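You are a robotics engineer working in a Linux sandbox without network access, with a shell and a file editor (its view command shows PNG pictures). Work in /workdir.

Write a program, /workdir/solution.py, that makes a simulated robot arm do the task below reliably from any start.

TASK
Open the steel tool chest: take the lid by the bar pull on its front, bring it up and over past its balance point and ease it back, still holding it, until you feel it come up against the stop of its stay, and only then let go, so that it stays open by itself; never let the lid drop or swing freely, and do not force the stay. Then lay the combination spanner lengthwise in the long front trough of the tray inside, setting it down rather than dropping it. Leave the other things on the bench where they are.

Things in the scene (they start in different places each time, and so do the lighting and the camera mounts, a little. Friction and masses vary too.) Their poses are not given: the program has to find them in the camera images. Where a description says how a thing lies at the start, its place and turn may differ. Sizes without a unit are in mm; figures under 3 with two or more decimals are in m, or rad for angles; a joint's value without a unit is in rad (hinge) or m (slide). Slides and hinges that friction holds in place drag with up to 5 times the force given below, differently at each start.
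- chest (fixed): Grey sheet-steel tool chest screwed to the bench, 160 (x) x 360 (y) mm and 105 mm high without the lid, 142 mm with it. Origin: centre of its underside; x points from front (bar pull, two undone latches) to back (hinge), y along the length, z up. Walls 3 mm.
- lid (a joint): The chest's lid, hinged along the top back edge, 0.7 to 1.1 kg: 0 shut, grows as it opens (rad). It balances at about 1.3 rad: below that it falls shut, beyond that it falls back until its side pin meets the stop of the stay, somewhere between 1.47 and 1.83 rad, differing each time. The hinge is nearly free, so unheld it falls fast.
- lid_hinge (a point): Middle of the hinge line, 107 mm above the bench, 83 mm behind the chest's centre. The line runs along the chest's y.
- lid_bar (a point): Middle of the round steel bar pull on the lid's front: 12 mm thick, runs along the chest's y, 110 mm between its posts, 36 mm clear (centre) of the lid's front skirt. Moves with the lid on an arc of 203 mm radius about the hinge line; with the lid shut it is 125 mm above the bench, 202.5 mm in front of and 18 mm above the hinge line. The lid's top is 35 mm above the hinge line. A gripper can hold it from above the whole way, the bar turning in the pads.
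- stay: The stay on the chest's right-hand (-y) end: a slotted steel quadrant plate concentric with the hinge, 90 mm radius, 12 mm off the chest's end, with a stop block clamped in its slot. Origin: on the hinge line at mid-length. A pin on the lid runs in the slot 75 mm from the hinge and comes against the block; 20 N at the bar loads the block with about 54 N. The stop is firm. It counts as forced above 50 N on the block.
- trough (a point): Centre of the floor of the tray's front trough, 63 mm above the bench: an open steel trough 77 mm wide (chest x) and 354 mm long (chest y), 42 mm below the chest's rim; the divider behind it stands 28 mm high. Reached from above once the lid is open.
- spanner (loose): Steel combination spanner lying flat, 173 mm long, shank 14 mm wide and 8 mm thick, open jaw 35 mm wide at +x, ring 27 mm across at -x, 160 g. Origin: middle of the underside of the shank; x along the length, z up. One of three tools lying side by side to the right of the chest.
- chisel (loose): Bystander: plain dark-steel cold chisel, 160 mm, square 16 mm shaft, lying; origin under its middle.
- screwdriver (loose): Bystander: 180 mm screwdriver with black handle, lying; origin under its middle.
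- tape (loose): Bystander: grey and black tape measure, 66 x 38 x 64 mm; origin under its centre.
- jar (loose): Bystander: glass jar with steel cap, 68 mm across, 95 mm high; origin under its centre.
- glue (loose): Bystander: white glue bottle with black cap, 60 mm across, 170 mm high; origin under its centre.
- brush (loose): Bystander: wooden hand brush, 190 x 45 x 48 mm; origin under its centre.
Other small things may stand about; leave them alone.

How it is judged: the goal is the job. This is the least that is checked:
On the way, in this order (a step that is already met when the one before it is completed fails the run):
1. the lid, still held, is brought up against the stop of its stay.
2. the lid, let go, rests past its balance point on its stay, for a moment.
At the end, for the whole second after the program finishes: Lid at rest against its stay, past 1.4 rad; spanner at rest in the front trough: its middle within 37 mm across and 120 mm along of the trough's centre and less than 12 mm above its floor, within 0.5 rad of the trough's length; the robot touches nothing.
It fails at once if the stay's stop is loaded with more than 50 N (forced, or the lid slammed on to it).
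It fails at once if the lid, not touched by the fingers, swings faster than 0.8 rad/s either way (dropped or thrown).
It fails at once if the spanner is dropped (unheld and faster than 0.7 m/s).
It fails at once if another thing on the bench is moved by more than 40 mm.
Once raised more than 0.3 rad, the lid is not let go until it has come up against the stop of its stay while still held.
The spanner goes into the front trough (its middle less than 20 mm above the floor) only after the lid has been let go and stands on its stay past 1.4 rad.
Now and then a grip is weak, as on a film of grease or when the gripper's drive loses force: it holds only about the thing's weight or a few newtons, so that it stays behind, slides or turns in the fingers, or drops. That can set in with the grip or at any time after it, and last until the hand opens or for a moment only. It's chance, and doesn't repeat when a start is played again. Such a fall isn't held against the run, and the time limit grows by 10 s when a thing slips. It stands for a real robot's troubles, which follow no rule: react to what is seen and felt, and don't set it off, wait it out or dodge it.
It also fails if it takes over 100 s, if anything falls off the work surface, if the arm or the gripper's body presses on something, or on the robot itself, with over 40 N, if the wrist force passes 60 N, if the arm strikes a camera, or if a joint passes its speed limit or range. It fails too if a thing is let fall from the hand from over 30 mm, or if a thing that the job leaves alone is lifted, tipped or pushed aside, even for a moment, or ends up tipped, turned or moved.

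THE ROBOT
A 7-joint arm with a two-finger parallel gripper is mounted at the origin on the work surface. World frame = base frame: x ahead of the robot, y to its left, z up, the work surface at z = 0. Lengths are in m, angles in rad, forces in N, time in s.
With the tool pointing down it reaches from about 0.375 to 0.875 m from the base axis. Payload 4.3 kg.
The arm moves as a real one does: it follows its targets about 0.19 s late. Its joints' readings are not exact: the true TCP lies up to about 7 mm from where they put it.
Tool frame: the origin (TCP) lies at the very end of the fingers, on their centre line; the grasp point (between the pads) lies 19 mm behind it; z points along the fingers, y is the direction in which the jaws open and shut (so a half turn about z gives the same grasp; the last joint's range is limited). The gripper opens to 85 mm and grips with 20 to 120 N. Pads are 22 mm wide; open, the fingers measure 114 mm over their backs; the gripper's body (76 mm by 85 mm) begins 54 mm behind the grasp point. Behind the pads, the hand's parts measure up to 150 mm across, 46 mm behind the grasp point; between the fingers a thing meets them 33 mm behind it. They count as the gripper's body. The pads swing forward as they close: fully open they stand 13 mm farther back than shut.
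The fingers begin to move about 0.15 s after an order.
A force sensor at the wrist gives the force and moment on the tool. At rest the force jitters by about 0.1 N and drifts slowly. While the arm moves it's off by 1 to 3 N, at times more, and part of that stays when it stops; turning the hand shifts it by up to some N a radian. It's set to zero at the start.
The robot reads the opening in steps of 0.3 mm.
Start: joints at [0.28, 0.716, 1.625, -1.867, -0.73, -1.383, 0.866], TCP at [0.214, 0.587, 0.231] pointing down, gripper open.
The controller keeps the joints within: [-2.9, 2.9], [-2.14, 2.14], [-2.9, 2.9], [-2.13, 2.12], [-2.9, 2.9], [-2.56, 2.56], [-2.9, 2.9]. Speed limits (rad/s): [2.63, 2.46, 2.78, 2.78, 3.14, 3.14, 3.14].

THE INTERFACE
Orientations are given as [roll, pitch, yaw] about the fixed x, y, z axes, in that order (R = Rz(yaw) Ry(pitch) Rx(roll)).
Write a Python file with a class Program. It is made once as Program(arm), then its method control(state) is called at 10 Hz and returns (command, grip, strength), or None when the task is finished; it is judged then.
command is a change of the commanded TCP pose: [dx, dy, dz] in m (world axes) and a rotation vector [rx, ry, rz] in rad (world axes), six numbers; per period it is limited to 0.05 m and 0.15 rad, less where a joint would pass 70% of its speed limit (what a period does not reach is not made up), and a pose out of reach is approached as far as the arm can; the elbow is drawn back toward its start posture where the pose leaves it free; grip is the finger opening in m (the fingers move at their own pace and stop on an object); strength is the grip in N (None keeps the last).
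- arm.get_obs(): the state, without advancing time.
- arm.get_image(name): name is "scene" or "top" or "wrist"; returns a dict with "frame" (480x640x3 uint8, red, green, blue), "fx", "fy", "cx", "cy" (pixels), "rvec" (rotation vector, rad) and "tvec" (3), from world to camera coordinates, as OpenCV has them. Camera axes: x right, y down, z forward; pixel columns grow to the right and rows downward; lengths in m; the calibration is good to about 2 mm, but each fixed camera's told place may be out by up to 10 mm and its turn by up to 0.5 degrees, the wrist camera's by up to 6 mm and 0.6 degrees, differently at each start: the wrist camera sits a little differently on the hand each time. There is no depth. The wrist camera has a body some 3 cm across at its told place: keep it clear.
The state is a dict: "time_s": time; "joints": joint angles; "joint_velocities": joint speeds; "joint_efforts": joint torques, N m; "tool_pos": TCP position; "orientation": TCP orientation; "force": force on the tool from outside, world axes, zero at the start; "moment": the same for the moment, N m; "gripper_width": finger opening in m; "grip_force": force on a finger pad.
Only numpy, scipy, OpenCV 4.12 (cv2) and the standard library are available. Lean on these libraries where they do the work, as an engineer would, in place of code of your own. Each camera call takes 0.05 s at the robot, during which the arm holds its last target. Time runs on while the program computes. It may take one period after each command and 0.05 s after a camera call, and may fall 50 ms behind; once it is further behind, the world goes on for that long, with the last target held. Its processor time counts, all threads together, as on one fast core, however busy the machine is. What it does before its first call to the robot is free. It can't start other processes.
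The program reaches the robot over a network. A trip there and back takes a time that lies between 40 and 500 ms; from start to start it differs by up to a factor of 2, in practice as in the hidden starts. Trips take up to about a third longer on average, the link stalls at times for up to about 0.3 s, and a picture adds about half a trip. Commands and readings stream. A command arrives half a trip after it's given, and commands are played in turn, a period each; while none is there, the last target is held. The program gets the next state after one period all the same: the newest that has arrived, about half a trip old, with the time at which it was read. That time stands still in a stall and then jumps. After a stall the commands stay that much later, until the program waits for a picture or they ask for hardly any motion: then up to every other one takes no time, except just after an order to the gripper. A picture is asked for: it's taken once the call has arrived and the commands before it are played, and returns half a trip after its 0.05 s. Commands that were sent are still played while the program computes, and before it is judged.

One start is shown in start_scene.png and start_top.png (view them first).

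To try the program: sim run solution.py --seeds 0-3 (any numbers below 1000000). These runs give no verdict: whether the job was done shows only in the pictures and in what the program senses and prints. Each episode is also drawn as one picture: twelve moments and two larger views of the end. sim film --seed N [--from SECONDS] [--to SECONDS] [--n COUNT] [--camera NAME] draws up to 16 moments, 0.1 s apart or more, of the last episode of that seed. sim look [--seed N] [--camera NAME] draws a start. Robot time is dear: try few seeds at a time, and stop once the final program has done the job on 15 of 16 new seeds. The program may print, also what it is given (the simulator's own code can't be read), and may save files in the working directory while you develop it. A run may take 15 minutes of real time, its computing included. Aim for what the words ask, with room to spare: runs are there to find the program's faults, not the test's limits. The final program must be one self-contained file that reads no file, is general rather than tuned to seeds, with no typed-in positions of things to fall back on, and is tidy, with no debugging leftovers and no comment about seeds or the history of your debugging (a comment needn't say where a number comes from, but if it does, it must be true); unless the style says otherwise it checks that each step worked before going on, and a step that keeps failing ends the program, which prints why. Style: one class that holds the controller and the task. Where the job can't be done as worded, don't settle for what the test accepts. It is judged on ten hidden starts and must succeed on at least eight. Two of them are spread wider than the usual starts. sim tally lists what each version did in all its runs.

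View /workdir/start_scene.png

View /workdir/start_top.png

```bash
cd /workdir; ls -la; sim --help; sim run --help; sim film --help; sim look --help; nproc; python3 -c "import cv2,scipy;print(cv2.__version__,scipy.__version__)"
```

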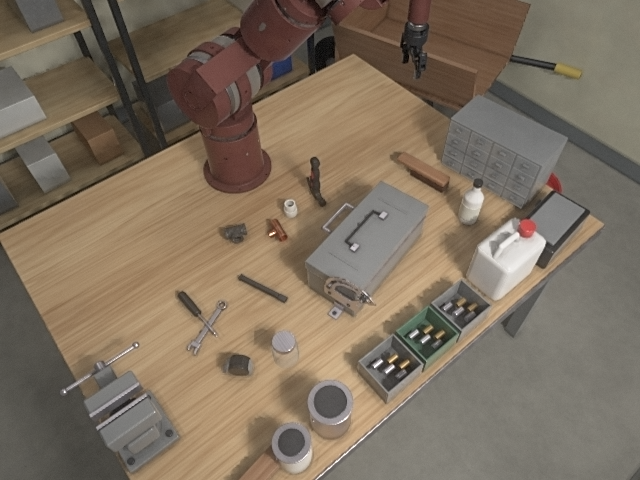

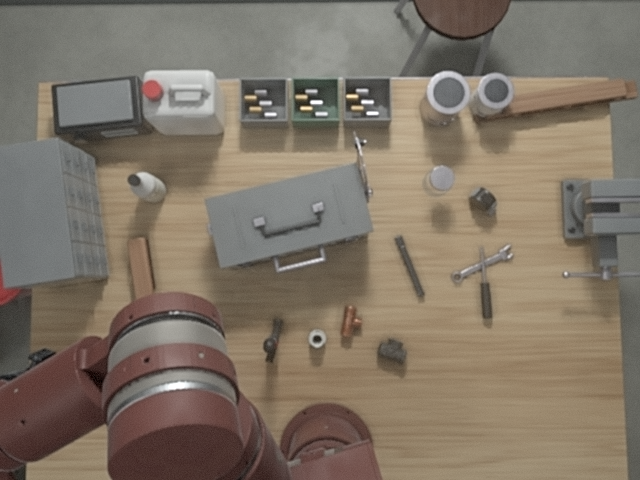

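```text
total 848
drwxr-xr-x  3 agent agent   4096 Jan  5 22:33 .
drwxr-xr-x 23 root  root    4096 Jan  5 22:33 ..
drwxr-xr-x  2 agent agent   4096 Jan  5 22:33 pics
-rw-r--r--  1 agent agent 437247 Jan  1  1970 start_scene.png
-rw-r--r--  1 agent agent 414386 Jan  1  1970 start_top.png
usage: sim [-h] {run,look,film,tally} ...

positional arguments:
  {run,look,film,tally}

options:
  -h, --help            show this help message and exit
usage: sim run [-h] [--seeds SEEDS] [--film] program

positional arguments:
  program

options:
  -h, --help     show this help message and exit
  --seeds SEEDS
  --film
usage: sim film [-h] [--seed SEED] [--from START] [--to STOP] [--n N]
                [--camera CAMERA]

options:
  -h, --help       show this help message and exit
  --seed SEED
  --from START
  --to STOP
  --n N
  --camera CAMERA
usage: sim look [-h] [--seed SEED] [--camera CAMERA]

options:
  -h, --help       show this help message and exit
  --seed SEED
  --camera CAMERA
4
4.12.0 1.16.1
```

```bash
cd /workdir; for s in 0 1 2 3 4 5 6 7 8 9 10 11; do sim look --seed $s --camera top; done; sim look --seed 0 --camera wrist; ls pics; sim tally
```

```text
picture: /workdir/pics/look_1.png
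picture: /workdir/pics/look_2.png
picture: /workdir/pics/look_3.png
picture: /workdir/pics/look_4.png
picture: /workdir/pics/look_5.png
picture: /workdir/pics/look_6.png
picture: /workdir/pics/look_7.png
picture: /workdir/pics/look_8.png
picture: /workdir/pics/look_9.png
picture: /workdir/pics/look_10.png
picture: /workdir/pics/look_11.png
picture: /workdir/pics/look_12.png
picture: /workdir/pics/look_13.png
look_1.png
look_10.png
look_11.png
look_12.png
look_13.png
look_2.png
look_3.png
look_4.png
look_5.png
look_6.png
look_7.png
look_8.png
look_9.png
no runs yet
```

```bash
cd /workdir; python3 -c "
import cv2,numpy as np
im=[cv2.imread(f'pics/look_{i}.png') for i in range(1,13)]
print(im[0].shape)
cv2.imwrite('m.png',np.vstack([np.hstack(im[i*3:i*3+3]) for i in range(4)]))"
```

View /workdir/m.png

View /workdir/pics/look_13.png

```text
(480, 640, 3)
```

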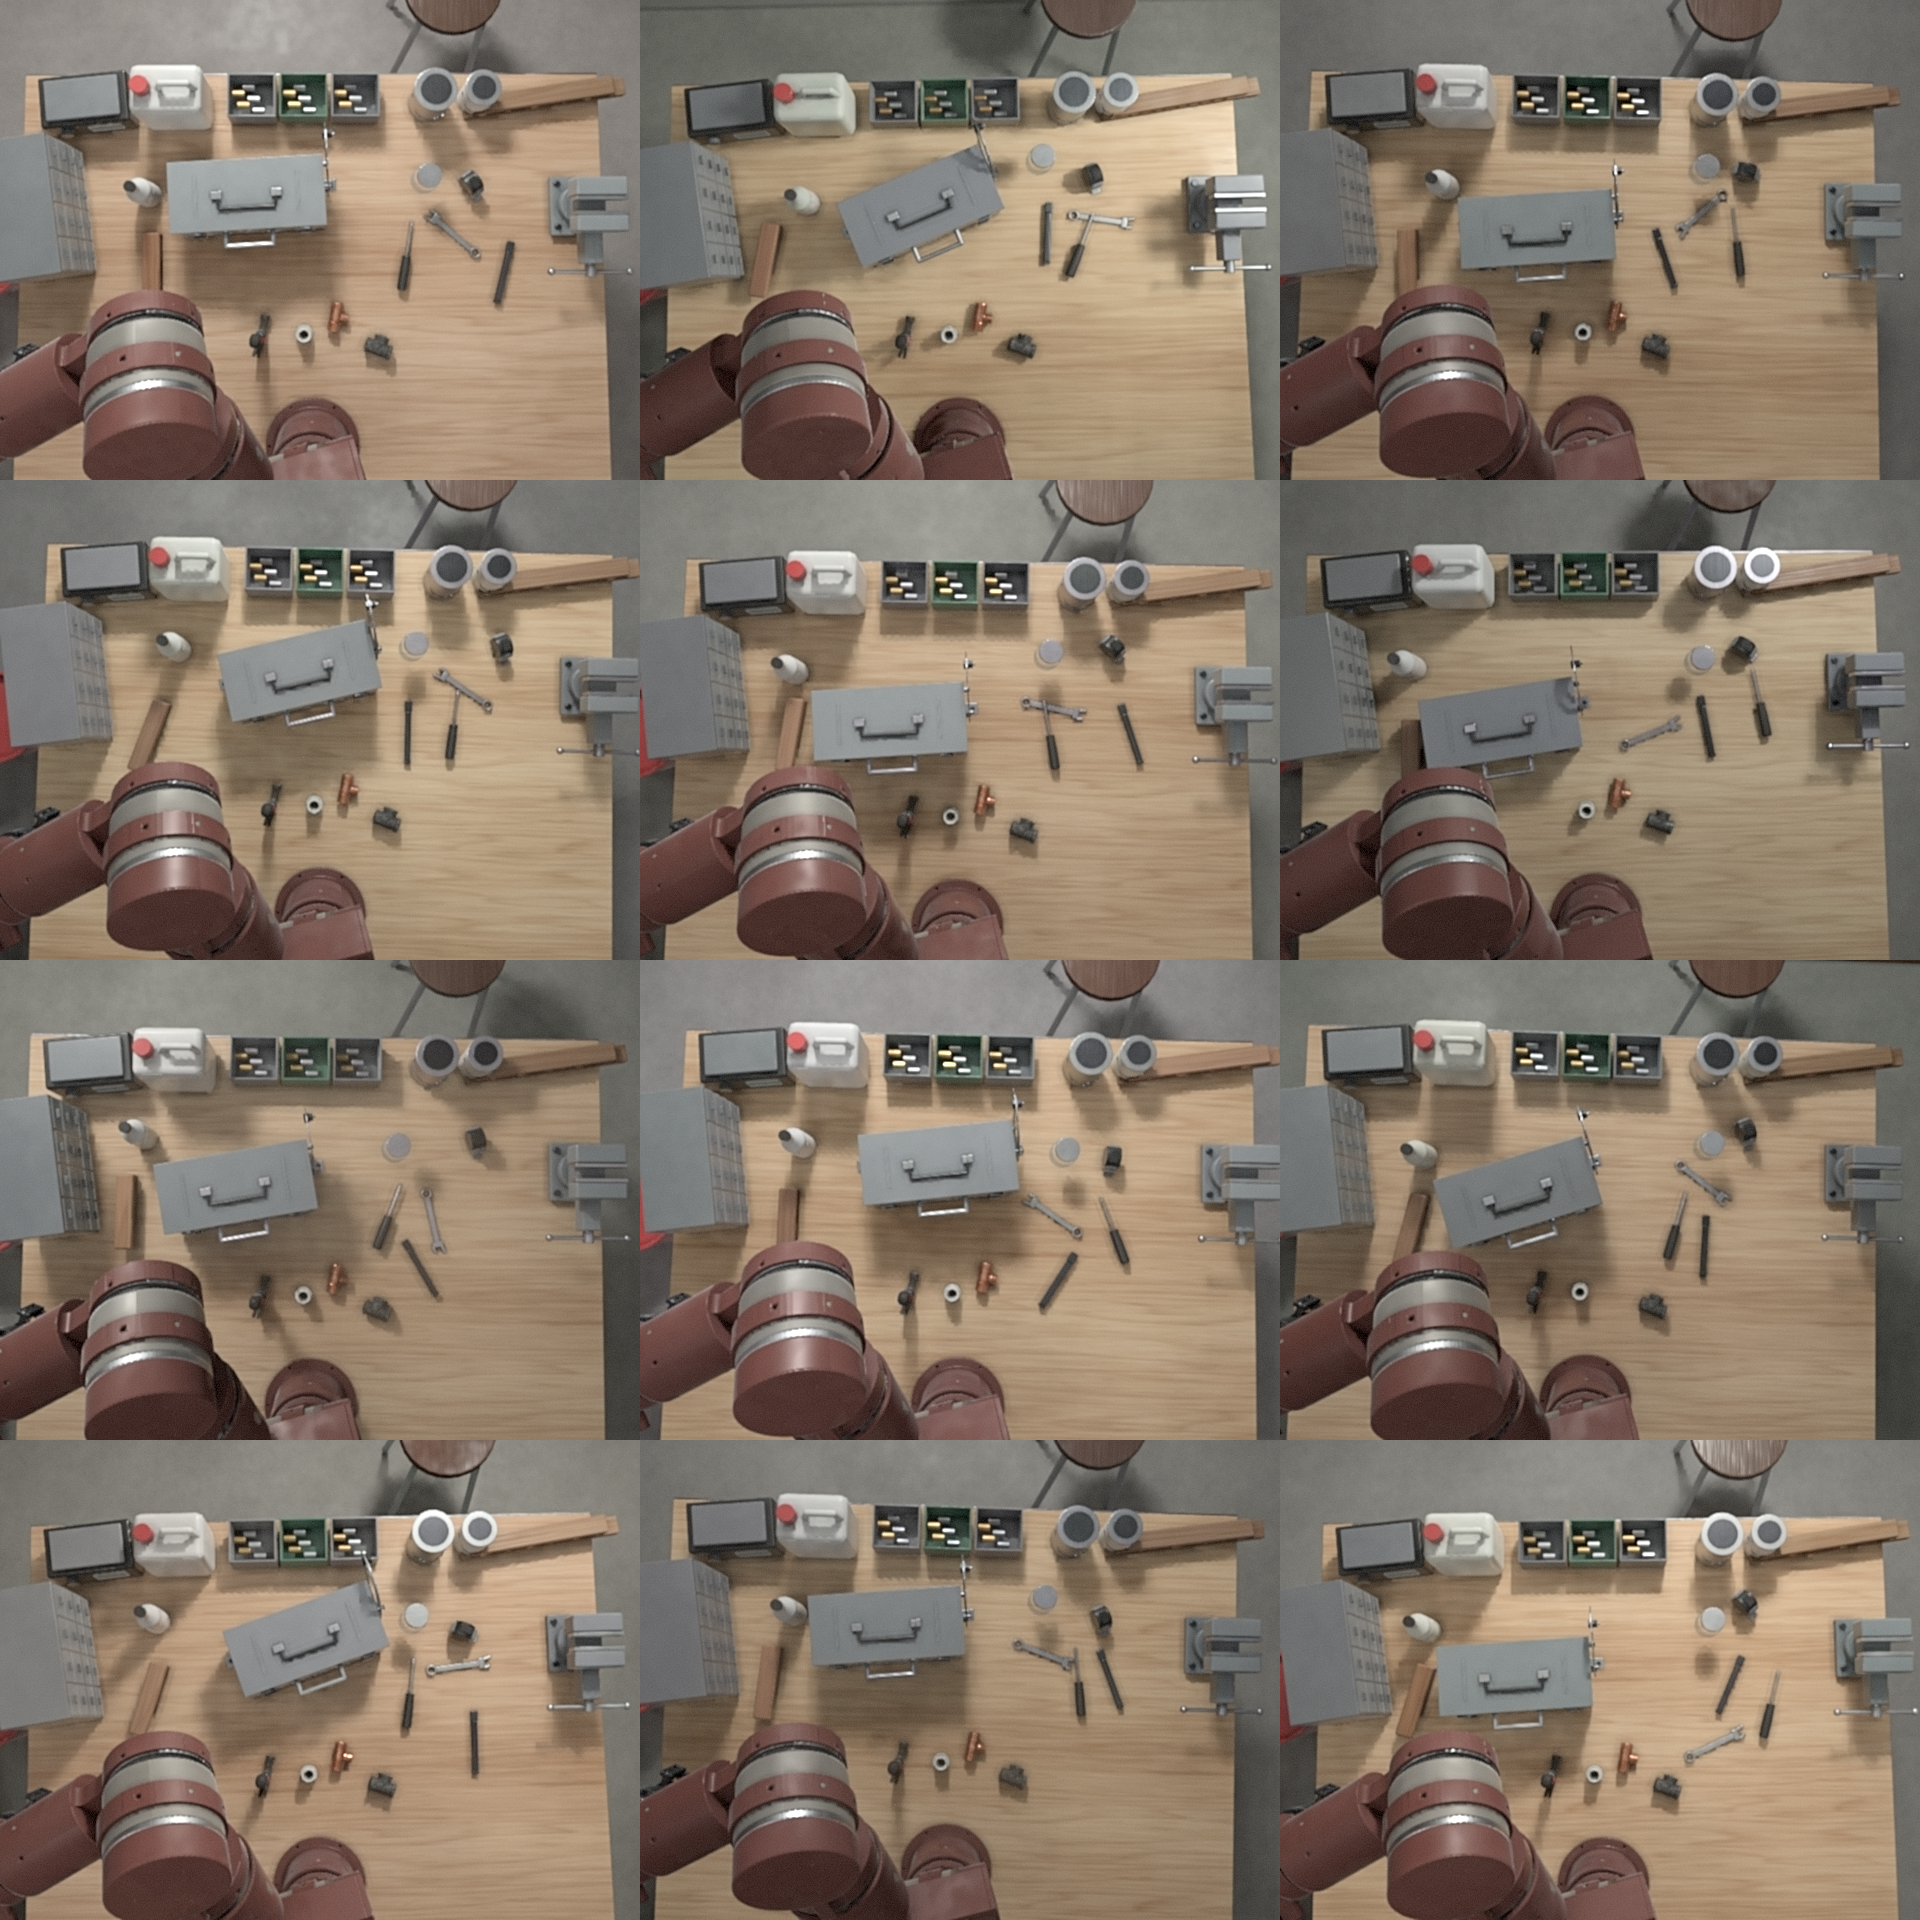

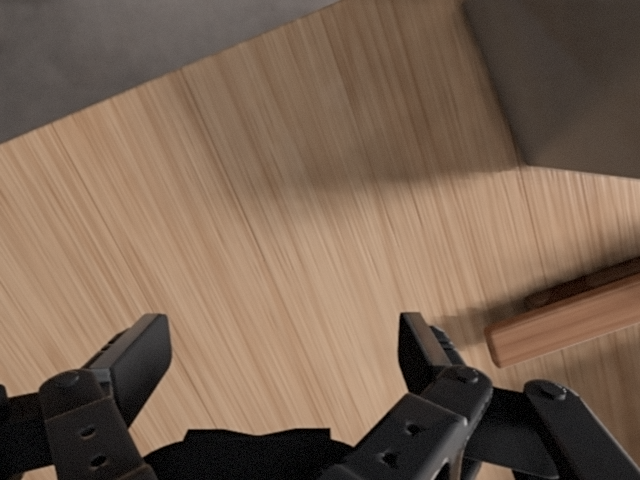

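```bash
cd /workdir; mkdir -p data; cat > probe0.py <<'E'
import pickle, numpy as np, time, os
class Program:
    def __init__(s, arm): s.arm=arm
    def control(s, st):
        d={n:s.arm.get_image(n) for n in ('top','scene','wrist')}
        d['st']=st
        k=int(d['top']['frame'].sum())
        pickle.dump(d,open(f'data/p0_{k}.pkl','wb'))
        print(k, st, s.arm.get_obs()['time_s'])
        import cv2
        for n in ('top','scene','wrist'):
            c=d[n]; R=cv2.Rodrigues(np.array(c['rvec'],float))[0]
            print(n,c['fx'],c['fy'],c['cx'],c['cy'],-R.T@c['tvec'],R.round(3).tolist())
        return None
E
time sim run probe0.py --seeds 0-1; sim tally
```

```text
seed 0: ran (1.8 s)
  peaks (forces smoothed over 0.04 s; joint_speed as a share of its limit): {'wrist_N': 0.04, 'joint_speed': 0.0}
  printed:
    120108663 {'time_s': 0.0, 'joints': array([ 0.27958746,  0.71620976,  1.62433868, -1.86707703, -0.72986196,
           -1.38333221,  0.86592387]), 'joint_velocities': array([-3.07605860e-03, -1.22318209e-03, -2.57058601e-03,  7.96996056e-05,
            1.35679163e-03,  4.51224222e-03,  4.34136167e-04]), 'joint_efforts': array([-8.02591470e-02, -1.15114925e+02,  2.63539991e+01,  2.37679134e+01,
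           -1.65260569e+00, -8.25152208e-03,  3.54875784e-02]), 'tool_pos': array([0.21415167, 0.58693524, 0.2309168 ]), 'orientation': array([-3.14132447e+00,  7.18241228e-04,  1.22098852e+00]), 'force': array([0., 0., 0.]), 'moment': array([-0.00414314, -0.00267994, -0.00623195]), 'grip_force': 0.0, 'gripper_width': 0.0855} 0.4583
    top 570.5275071881713 570.5275071881713 321.582738440175 236.2536150747279 [ 0.43802829 -0.02039729  1.46765787] [[-0.01, -1.0, 0.001], [-0.998, 0.01, -0.063], [0.063, -0.002, -0.998]]
    scene 518.7347990688897 518.7347990688897 324.6807066588428 238.20103964682298 [ 1.16696413 -0.5539817   1.32564981] [[0.636, 0.772, 0.003], [0.633, -0.52, -0.573], [-0.441, 0.366, -0.819]]
    wrist 375.42031486458893 375.42031486458893 321.1886548342628 244.46941253943353 [0.25213435 0.64470936 0.37387358] [[0.94, -0.342, 0.001], [-0.33, -0.906, 0.263], [-0.089, -0.248, -0.965]]
seed 1: ran (2.0 s)
  peaks (forces smoothed over 0.04 s; joint_speed as a share of its limit): {'wrist_N': 0.04, 'joint_speed': 0.0}
  printed:
    113516992 {'time_s': 0.0, 'joints': array([ 0.27960267,  0.7162237 ,  1.62431748, -1.86709217, -0.72985766,
           -1.38329199,  0.86589381]), 'joint_velocities': array([-2.62950065e-03, -8.90847893e-05,  3.25562974e-03,  2.72151453e-03,
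            1.74011998e-03,  2.19425784e-03,  1.30902458e-03]), 'joint_efforts': array([-7.50766049e-02, -1.15076362e+02,  2.63725378e+01,  2.38138183e+01,
           -1.61825423e+00,  6.55938532e-03,  3.48837850e-02]), 'tool_pos': array([0.21413851, 0.58693843, 0.23090142]), 'orientation': array([-3.14129538e+00,  7.23582773e-04,  1.22102690e+00]), 'force': array([0., 0., 0.]), 'moment': array([ 0.00614975, -0.01407034,  0.00416285]), 'grip_force': 0.0, 'gripper_width': 0.0855} 0.6417
    top 570.5275071881713 570.5275071881713 321.582738440175 236.2536150747279 [ 0.41557516 -0.00831481  1.48554129] [[-0.02, -1.0, -0.006], [-0.997, 0.02, -0.071], [0.071, 0.004, -0.997]]
    scene 518.7347990688897 518.7347990688897 324.6807066588428 238.20103964682298 [ 1.17148801 -0.57422708  1.2834444 ] [[0.65, 0.76, 0.008], [0.617, -0.521, -0.59], [-0.444, 0.389, -0.807]]
    wrist 375.42031486458893 375.42031486458893 321.1886548342628 244.46941253943353 [0.2521334  0.64470809 0.37398206] [[0.94, -0.342, 0.001], [-0.33, -0.906, 0.263], [-0.089, -0.248, -0.965]]
2 run
version 1, probe0.py: 2 runs, on seeds 0-1; peak wrist force 0 N, highest fall 0 mm, largest shift of a thing to be left alone 0 mm
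The program as it stands hasn't run.

real	0m4.150s
user	0m0.024s
sys	0m0.011s
```

```bash
cd /workdir; mkdir -p looks; for s in $(seq 0 59); do p=$(sim look --seed $s --camera top | cut -d' ' -f2); mv $p looks/top_$s.png; done
python3 -c "
import cv2,numpy as np
im=[cv2.imread(f'looks/top_{i}.png')[110:350,280:560].copy() for i in range(12,60)]
for i,a in enumerate(im): cv2.putText(a,str(i+12),(240,230),0,.6,(0,0,255),2)
cv2.imwrite('m.png',np.vstack([np.hstack(im[i*7:i*7+7]) if i<6 else np.hstack(im[42:]+[im[0]*0]) for i in range(7)]))
o=[]
for i in (0,1,2,5):
  a=cv2.imread(f'looks/top_{i}.png').astype(float); c=(a[...,2]-a[...,0])/(a[...,2]+a[...,0]+1); o.append(np.clip((c+.1)*600,0,255))
cv2.imwrite('c.png',np.vstack([np.hstack(o[:2]),np.hstack(o[2:])]))
"
```

View /workdir/m.png

View /workdir/c.png

```text
[ WARN:0@0.496] global loadsave.cpp:1063 imwrite_ Unsupported depth image for selected encoder is fallbacked to CV_8U.
```

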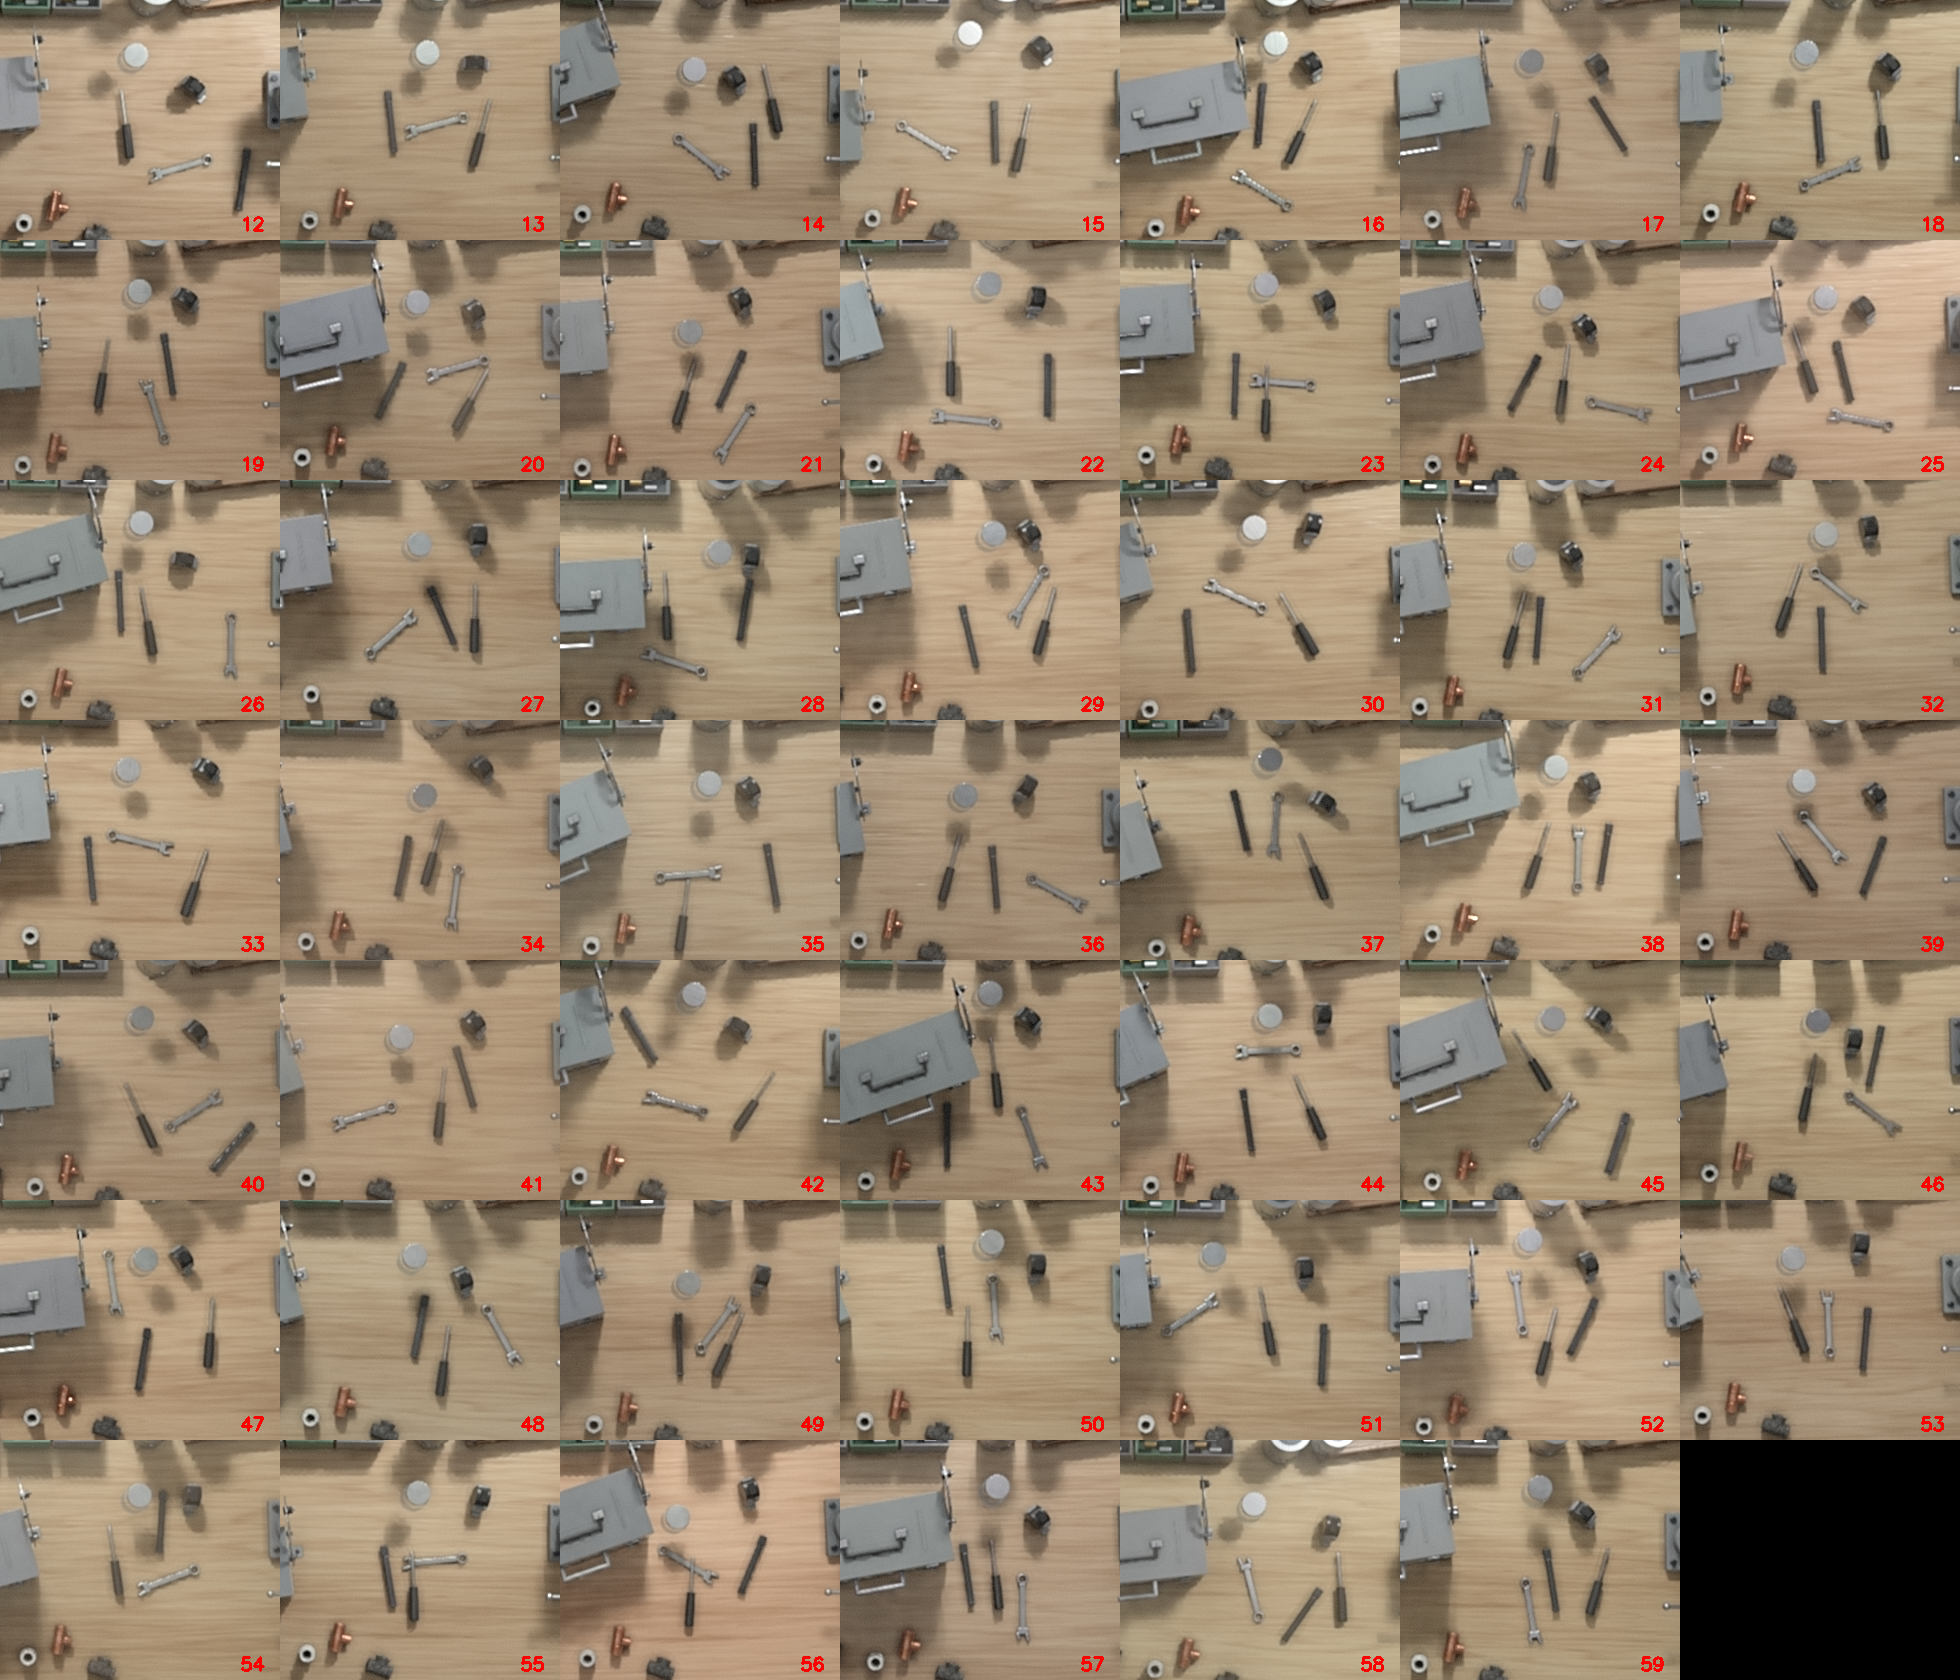

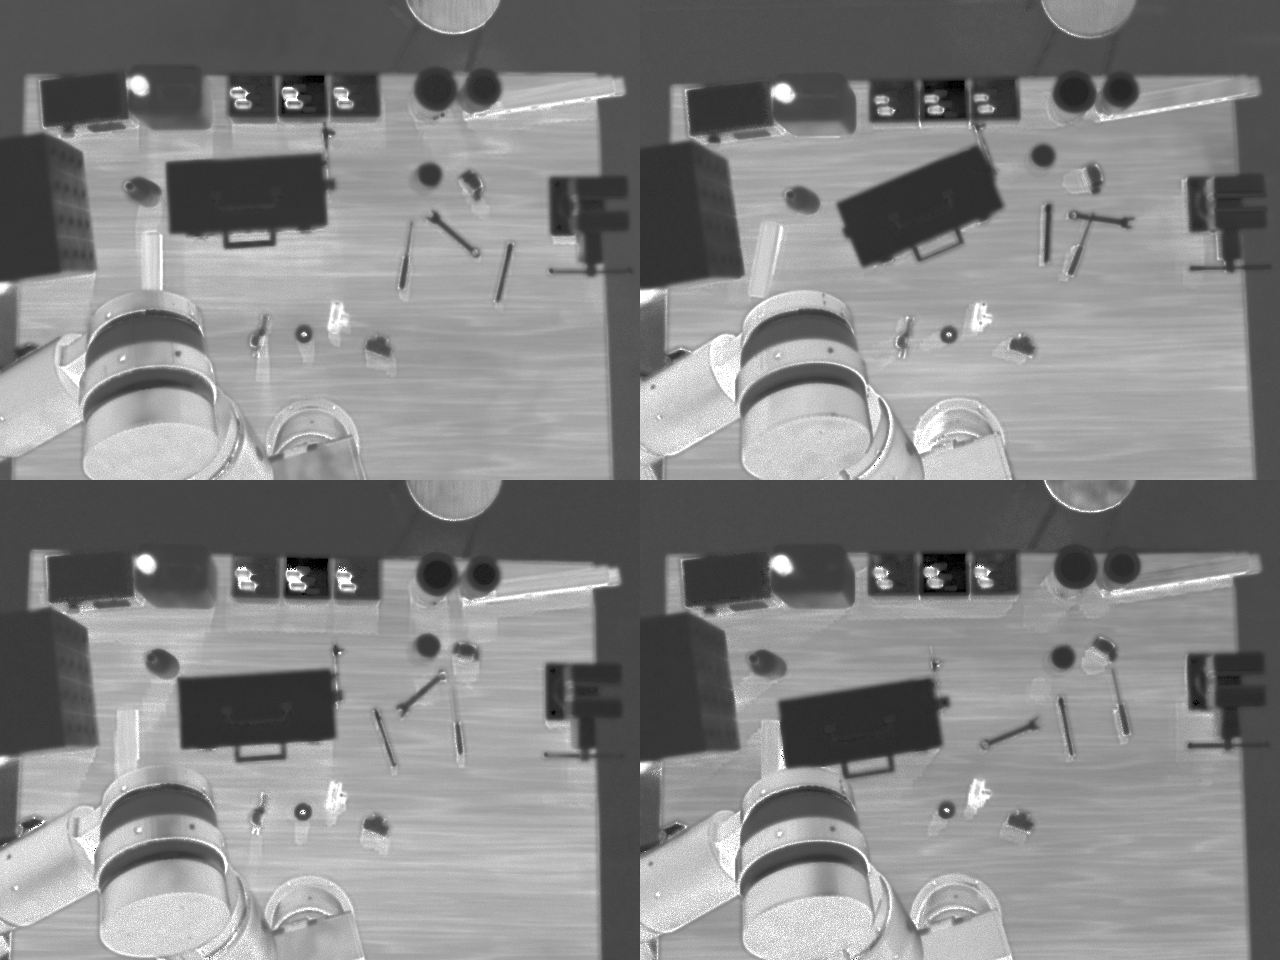

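```bash
cd /workdir; cat > base.py <<'E'
import cv2
import numpy as np
from scipy.spatial.transform import Rotation

def turn(yaw):
    return Rotation.from_euler("z", yaw).as_matrix()

class Base:
    @staticmethod
    def projection(cam):
        K = np.array([[cam["fx"], 0, cam["cx"]], [0, cam["fy"], cam["cy"]], [0, 0, 1]])
        return K @ np.column_stack([Rotation.from_rotvec(np.ravel(cam["rvec"])).as_matrix(), np.ravel(cam["tvec"])])
    @staticmethod
    def greyness(frame):
        rgb = frame.astype(np.float32)
        chroma = (rgb[..., 0] - rgb[..., 2]) / (rgb[..., 0] + rgb[..., 2] + 1)
        wood = np.median(chroma[chroma > 0.1])
        return np.clip(1 - chroma / wood, 0, 1)
    @staticmethod
    def plan_view(image, P, centre, yaw, half, step):
        n = np.round(np.array(half) / step).astype(int)
        R = turn(yaw)
        M = np.zeros((4, 3)); M[:3, :2] = R[:, :2] * step; M[:3, 2] = centre - R[:, :2] @ n * step; M[3, 2] = 1
        return cv2.warpPerspective(image, P @ M, tuple(2 * n + 1), flags=cv2.INTER_LINEAR | cv2.WARP_INVERSE_MAP)
    @staticmethod
    def chest_shape(x, y):
        lid = (abs(x) < .083) & (abs(y) < .183)
        bar = (abs(x + .1195) < .006) & (abs(y) < .065)
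        posts = (abs(abs(y) - .06) < .005) & (x < 0) & (x > -.12)
        return lid | bar | posts, ((abs(x) < .11) & (abs(y) < .21)) | ((abs(x+.11) < .035) & (abs(y) < .09))
    @staticmethod
    def spanner_shape(x, y):
        ring = np.hypot(x + .073, y); jaw = np.hypot(x - .072, y)
        s = ((abs(x) < .062) & (abs(y) < .007)) | ((ring < .0135) & (ring > .008)) | ((jaw < .0175) & ~((x > .07) & (abs(y) < .008)))
        return s, (abs(x) < .098) & (abs(y) < .024)
    @staticmethod
    def search(view, shape, radius, step, yaws):
        n = int(radius / step); g = np.arange(-n, n + 1) * step
        fine = (np.arange(3 * (2*n+1)) - 3*n - 1) * step / 3
        X, Y = np.meshgrid(fine, fine)
        body, zone = (cv2.resize(a.astype(np.float32), (2*n+1,)*2, interpolation=cv2.INTER_AREA) for a in shape(X, Y))
        kernel = body / body.sum() - (zone - body) / (zone - body).sum()
        best = np.full(view.shape, -1, np.float32); ang = np.zeros(view.shape)
        for a in yaws:
            k = cv2.warpAffine(kernel, cv2.getRotationMatrix2D((n, n), -np.degrees(a), 1), kernel.shape)
            r = cv2.filter2D(view, -1, k, borderType=cv2.BORDER_CONSTANT)
            ang[r > best] = a; best = np.maximum(best, r)
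        return best, ang
    def coarse(s, cam):
        P = s.projection(cam); g = s.greyness(cam['frame'])
        c = np.array([.55, 0, .142]); half = (.36, .6); st = .004
        b, a = s.search(s.plan_view(g, P, c, 0, half, st), s.chest_shape, .24, st, np.arange(-.9, .9, .04))
        _, sc, _, (i, j) = cv2.minMaxLoc(b)
        chest = np.array([c[0] - half[0] + i * st, c[1] - half[1] + j * st, a[j, i], sc])
        rgb = cam['frame'].astype(np.float32)
        bg = cv2.medianBlur(cam['frame'][..., 2].copy(), 21).astype(np.float32)
        sh = g * np.clip(rgb[..., 2] / (bg+1) *2 - 1, 0, 1)
        c = np.array([.52, -.3, .008]); half = (.33, .42); st = .003
        b, a = s.search(s.plan_view(sh, P, c, 0, half, st), s.spanner_shape, .102, st, np.arange(-np.pi, np.pi, np.pi/36))
        out = []
        for k in range(2):
            _, sc, _, (i, j) = cv2.minMaxLoc(b)
            out.append(np.array([c[0] - half[0] + i * st, c[1] - half[1] + j * st, a[j, i], sc]))
            cv2.circle(b, (i, j), 25, -1, -1)
        return chest, out
E
cat > t1.py <<'E'
from base import *
import pickle,glob,time
cam=pickle.load(open('data/p0_120108663.pkl','rb'))['top']
B=Base(); P=B.projection(cam); ims=[]
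for i in range(60):
    im=cv2.imread(f'looks/top_{i}.png'); cam['frame']=im[...,::-1].copy()
    t=time.process_time(); c,o=B.coarse(cam)
    print(i,c.round(2),o[0].round(2),o[1].round(2),round(time.process_time()-t,2))
E
python3 t1.py
```

```text
0 [0.63 0.15 0.06 0.79] [0.84 0.05 1.57 0.51] [ 0.53 -0.36  0.87  0.5 ] 0.34
1 [0.59 0.07 0.38 0.8 ] [ 0.57 -0.38 -1.75  0.49] [0.84 0.04 1.57 0.43] 0.36
2 [0.54 0.13 0.06 0.81] [0.84 0.04 1.57 0.52] [ 0.84 -0.04 -1.57  0.48] 0.35
3 [0.63 0.03 0.22 0.82] [ 0.53 -0.    1.75  0.45] [ 0.6  -0.39  0.96  0.44] 0.37
4 [0.51 0.14 0.06 0.83] [ 0.55 -0.26 -1.83  0.54] [ 0.84  0.04 -1.57  0.49] 0.36
5 [0.51 0.21 0.14 0.84] [ 0.48 -0.15 -1.22  0.43] [ 0.45 -0.64 -1.57  0.39] 0.33
6 [0.55 0.18 0.14 0.77] [0.84 0.04 1.57 0.48] [ 0.84 -0.1  -1.57  0.43] 0.35
7 [0.6  0.03 0.1  0.81] [ 0.48 -0.26  0.96  0.53] [ 0.49  0.03 -1.48  0.5 ] 0.35
8 [0.53 0.17 0.3  0.81] [ 0.56 -0.28 -2.27  0.52] [ 0.84 -0.11 -1.57  0.51] 0.33
9 [0.61 0.01 0.34 0.79] [ 0.56 -0.37 -1.48  0.5 ] [ 0.84 -0.    1.57  0.46] 0.32
10 [0.64 0.15 0.06 0.77] [ 0.59 -0.23 -1.92  0.47] [ 0.61 -0.61 -3.14  0.35] 0.32
11 [0.53 0.18 0.06 0.83] [ 0.84  0.04 -1.57  0.5 ] [ 0.84 -0.09  1.57  0.49] 0.35
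12 [0.59 0.17 0.1  0.81] [ 0.42 -0.38  1.83  0.52] [ 0.84  0.04 -1.57  0.51] 0.35
13 [0.61 0.2  0.14 0.79] [ 0.53 -0.31  1.83  0.52] [0.84 0.04 1.57 0.46] 0.35
14 [0.64 0.13 0.3  0.76] [ 0.45 -0.27 -2.27  0.55] [ 0.44 -0.64 -1.66  0.41] 0.35
15 [0.52 0.2  0.02 0.8 ] [ 0.5  -0.14 -2.09  0.5 ] [ 0.51 -0.71 -0.    0.47] 0.35
16 [ 0.56 -0.04  0.18  0.8 ] [ 0.36 -0.28  0.96  0.55] [ 0.45 -0.07  1.75  0.47] 0.35
17 [0.58 0.05 0.14 0.75] [ 0.47  0.05 -1.4   0.46] [ 0.4  -0.23  2.97  0.43] 0.36
18 [0.61 0.16 0.02 0.78] [ 0.41 -0.3  -1.22  0.55] [ 0.51 -0.71 -0.    0.45] 0.36
19 [0.55 0.16 0.06 0.81] [ 0.41 -0.31  0.26  0.47] [0.84 0.05 1.57 0.44] 0.37
20 [0.59 0.01 0.22 0.79] [ 0.53 -0.37  1.83  0.54] [ 0.48 -0.01 -1.31  0.53] 0.35
21 [0.58 0.15 0.06 0.73] [ 0.36 -0.36  2.53  0.53] [ 0.84 -0.05  1.57  0.41] 0.36
22 [0.59 0.17 0.26 0.73] [ 0.39 -0.23  1.48  0.54] [0.84 0.05 1.57 0.44] 0.35
23 [0.63 0.08 0.06 0.79] [ 0.49 -0.33  1.48  0.54] [ 0.52  0.09 -1.48  0.44] 0.35
24 [0.61 0.07 0.18 0.77] [ 0.84  0.04 -1.57  0.5 ] [ 0.84 -0.04 -1.57  0.49] 0.32
25 [0.57 0.02 0.18 0.79] [ 0.39 -0.38  1.4   0.43] [ 0.56  0.11 -3.05  0.37] 0.31
26 [0.61 0.01 0.26 0.76] [ 0.84 -0.09 -1.66  0.45] [ 0.51 -0.02  1.83  0.44] 0.3
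27 [0.63 0.14 0.14 0.78] [ 0.46 -0.2  -0.87  0.61] [ 0.51 -0.71 -0.    0.43] 0.33
28 [0.55 0.06 0.02 0.81] [ 0.39 -0.2   1.22  0.55] [ 0.43  0.07 -1.57  0.49] 0.35
29 [0.62 0.1  0.14 0.78] [ 0.56 -0.4   2.53  0.53] [0.84 0.04 1.57 0.52] 0.34
30 [0.59 0.19 0.26 0.78] [ 0.56 -0.21  1.13  0.55] [ 0.51 -0.71  0.09  0.46] 0.33
31 [0.57 0.15 0.18 0.81] [ 0.41 -0.41 -0.79  0.47] [ 0.84  0.04 -1.57  0.47] 0.33
32 [0.51 0.23 0.18 0.83] [ 0.57 -0.32 -2.27  0.47] [ 0.54 -0.71 -0.    0.45] 0.33
33 [0.61 0.14 0.1  0.8 ] [ 0.54 -0.27 -1.83  0.49] [ 0.6  -0.65 -3.14  0.38] 0.33
34 [0.55 0.24 0.22 0.78] [ 0.84  0.03 -1.57  0.44] [ 0.4  -0.36  2.97  0.43] 0.31
35 [0.56 0.11 0.38 0.72] [ 0.46 -0.24 -1.48  0.53] [0.84 0.04 1.57 0.49] 0.34
36 [0.56 0.21 0.18 0.77] [ 0.41 -0.46 -2.09  0.45] [ 0.6  -0.6  -3.14  0.37] 0.34
37 [0.5  0.18 0.3  0.8 ] [0.84 0.04 1.57 0.45] [ 0.84 -0.08  1.57  0.44] 0.33
38 [ 0.65 -0.01  0.26  0.75] [ 0.52 -0.71 -0.    0.45] [ 0.62 -0.71 -3.14  0.44] 0.34
39 [0.6  0.21 0.14 0.78] [ 0.55 -0.28 -2.44  0.56] [0.84 0.05 1.57 0.52] 0.33
40 [0.55 0.13 0.06 0.79] [ 0.46 -0.41 -1.05  0.44] [0.84 0.04 1.57 0.41] 0.35
41 [0.54 0.22 0.3  0.78] [ 0.46 -0.13  1.83  0.48] [ 0.52 -0.71  0.09  0.45] 0.33
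42 [0.63 0.14 0.26 0.75] [ 0.48 -0.22  1.31  0.46] [ 0.65  0.11 -3.05  0.35] 0.31
43 [ 0.57 -0.05  0.3   0.77] [ 0.45 -0.09 -1.22  0.47] [ 0.5  -0.71  0.09  0.46] 0.31
44 [0.57 0.16 0.42 0.79] [ 0.62 -0.3   1.57  0.53] [0.84 0.04 1.57 0.52] 0.33
45 [0.59 0.02 0.3  0.78] [ 0.44 -0.31 -0.7   0.57] [ 0.48 -0.01 -1.22  0.48] 0.31
46 [0.55 0.16 0.26 0.84] [ 0.53 -0.71 -0.    0.42] [0.52 0.04 1.75 0.35] 0.32
47 [0.59 0.06 0.1  0.81] [ 0.47  0.07 -1.48  0.49] [ 0.64 -0.2  -3.05  0.45] 0.34
48 [0.59 0.22 0.26 0.79] [ 0.51 -0.48 -2.71  0.54] [ 0.6  -0.64 -3.14  0.39] 0.34
49 [0.59 0.16 0.26 0.79] [0.84 0.04 1.57 0.49] [ 0.53 -0.32 -0.7   0.46] 0.36
50 [0.55 0.26 0.38 0.79] [ 0.58 -0.31 -3.14  0.48] [ 0.51 -0.71  0.09  0.46] 0.36
51 [0.6  0.18 0.1  0.79] [ 0.56 -0.1  -0.96  0.57] [0.84 0.04 1.57 0.53] 0.35
52 [0.57 0.09 0.06 0.8 ] [ 0.59 -0.22  0.09  0.52] [ 0.84  0.04 -1.57  0.49] 0.35
53 [0.55 0.22 0.38 0.81] [ 0.54 -0.3  -0.    0.55] [ 0.63 -0.6  -3.14  0.39] 0.35
54 [0.53 0.18 0.26 0.79] [ 0.5  -0.35  1.92  0.52] [ 0.52 -0.71 -0.    0.42] 0.34
55 [0.52 0.23 0.1  0.84] [ 0.54 -0.31  1.66  0.46] [ 0.45 -0.64 -1.57  0.4 ] 0.35
56 [0.62 0.05 0.34 0.82] [ 0.54 -0.24 -2.09  0.44] [ 0.52  0.02 -1.22  0.44] 0.32
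57 [0.59 0.   0.18 0.77] [ 0.42 -0.38 -3.14  0.54] [0.84 0.05 1.57 0.51] 0.33
58 [0.57 0.06 0.1  0.79] [ 0.47 -0.25  0.26  0.52] [ 0.45  0.06 -1.48  0.41] 0.36
59 [0.61 0.14 0.14 0.78] [ 0.42 -0.25 -2.97  0.52] [ 0.84  0.04 -1.57  0.46] 0.36
```

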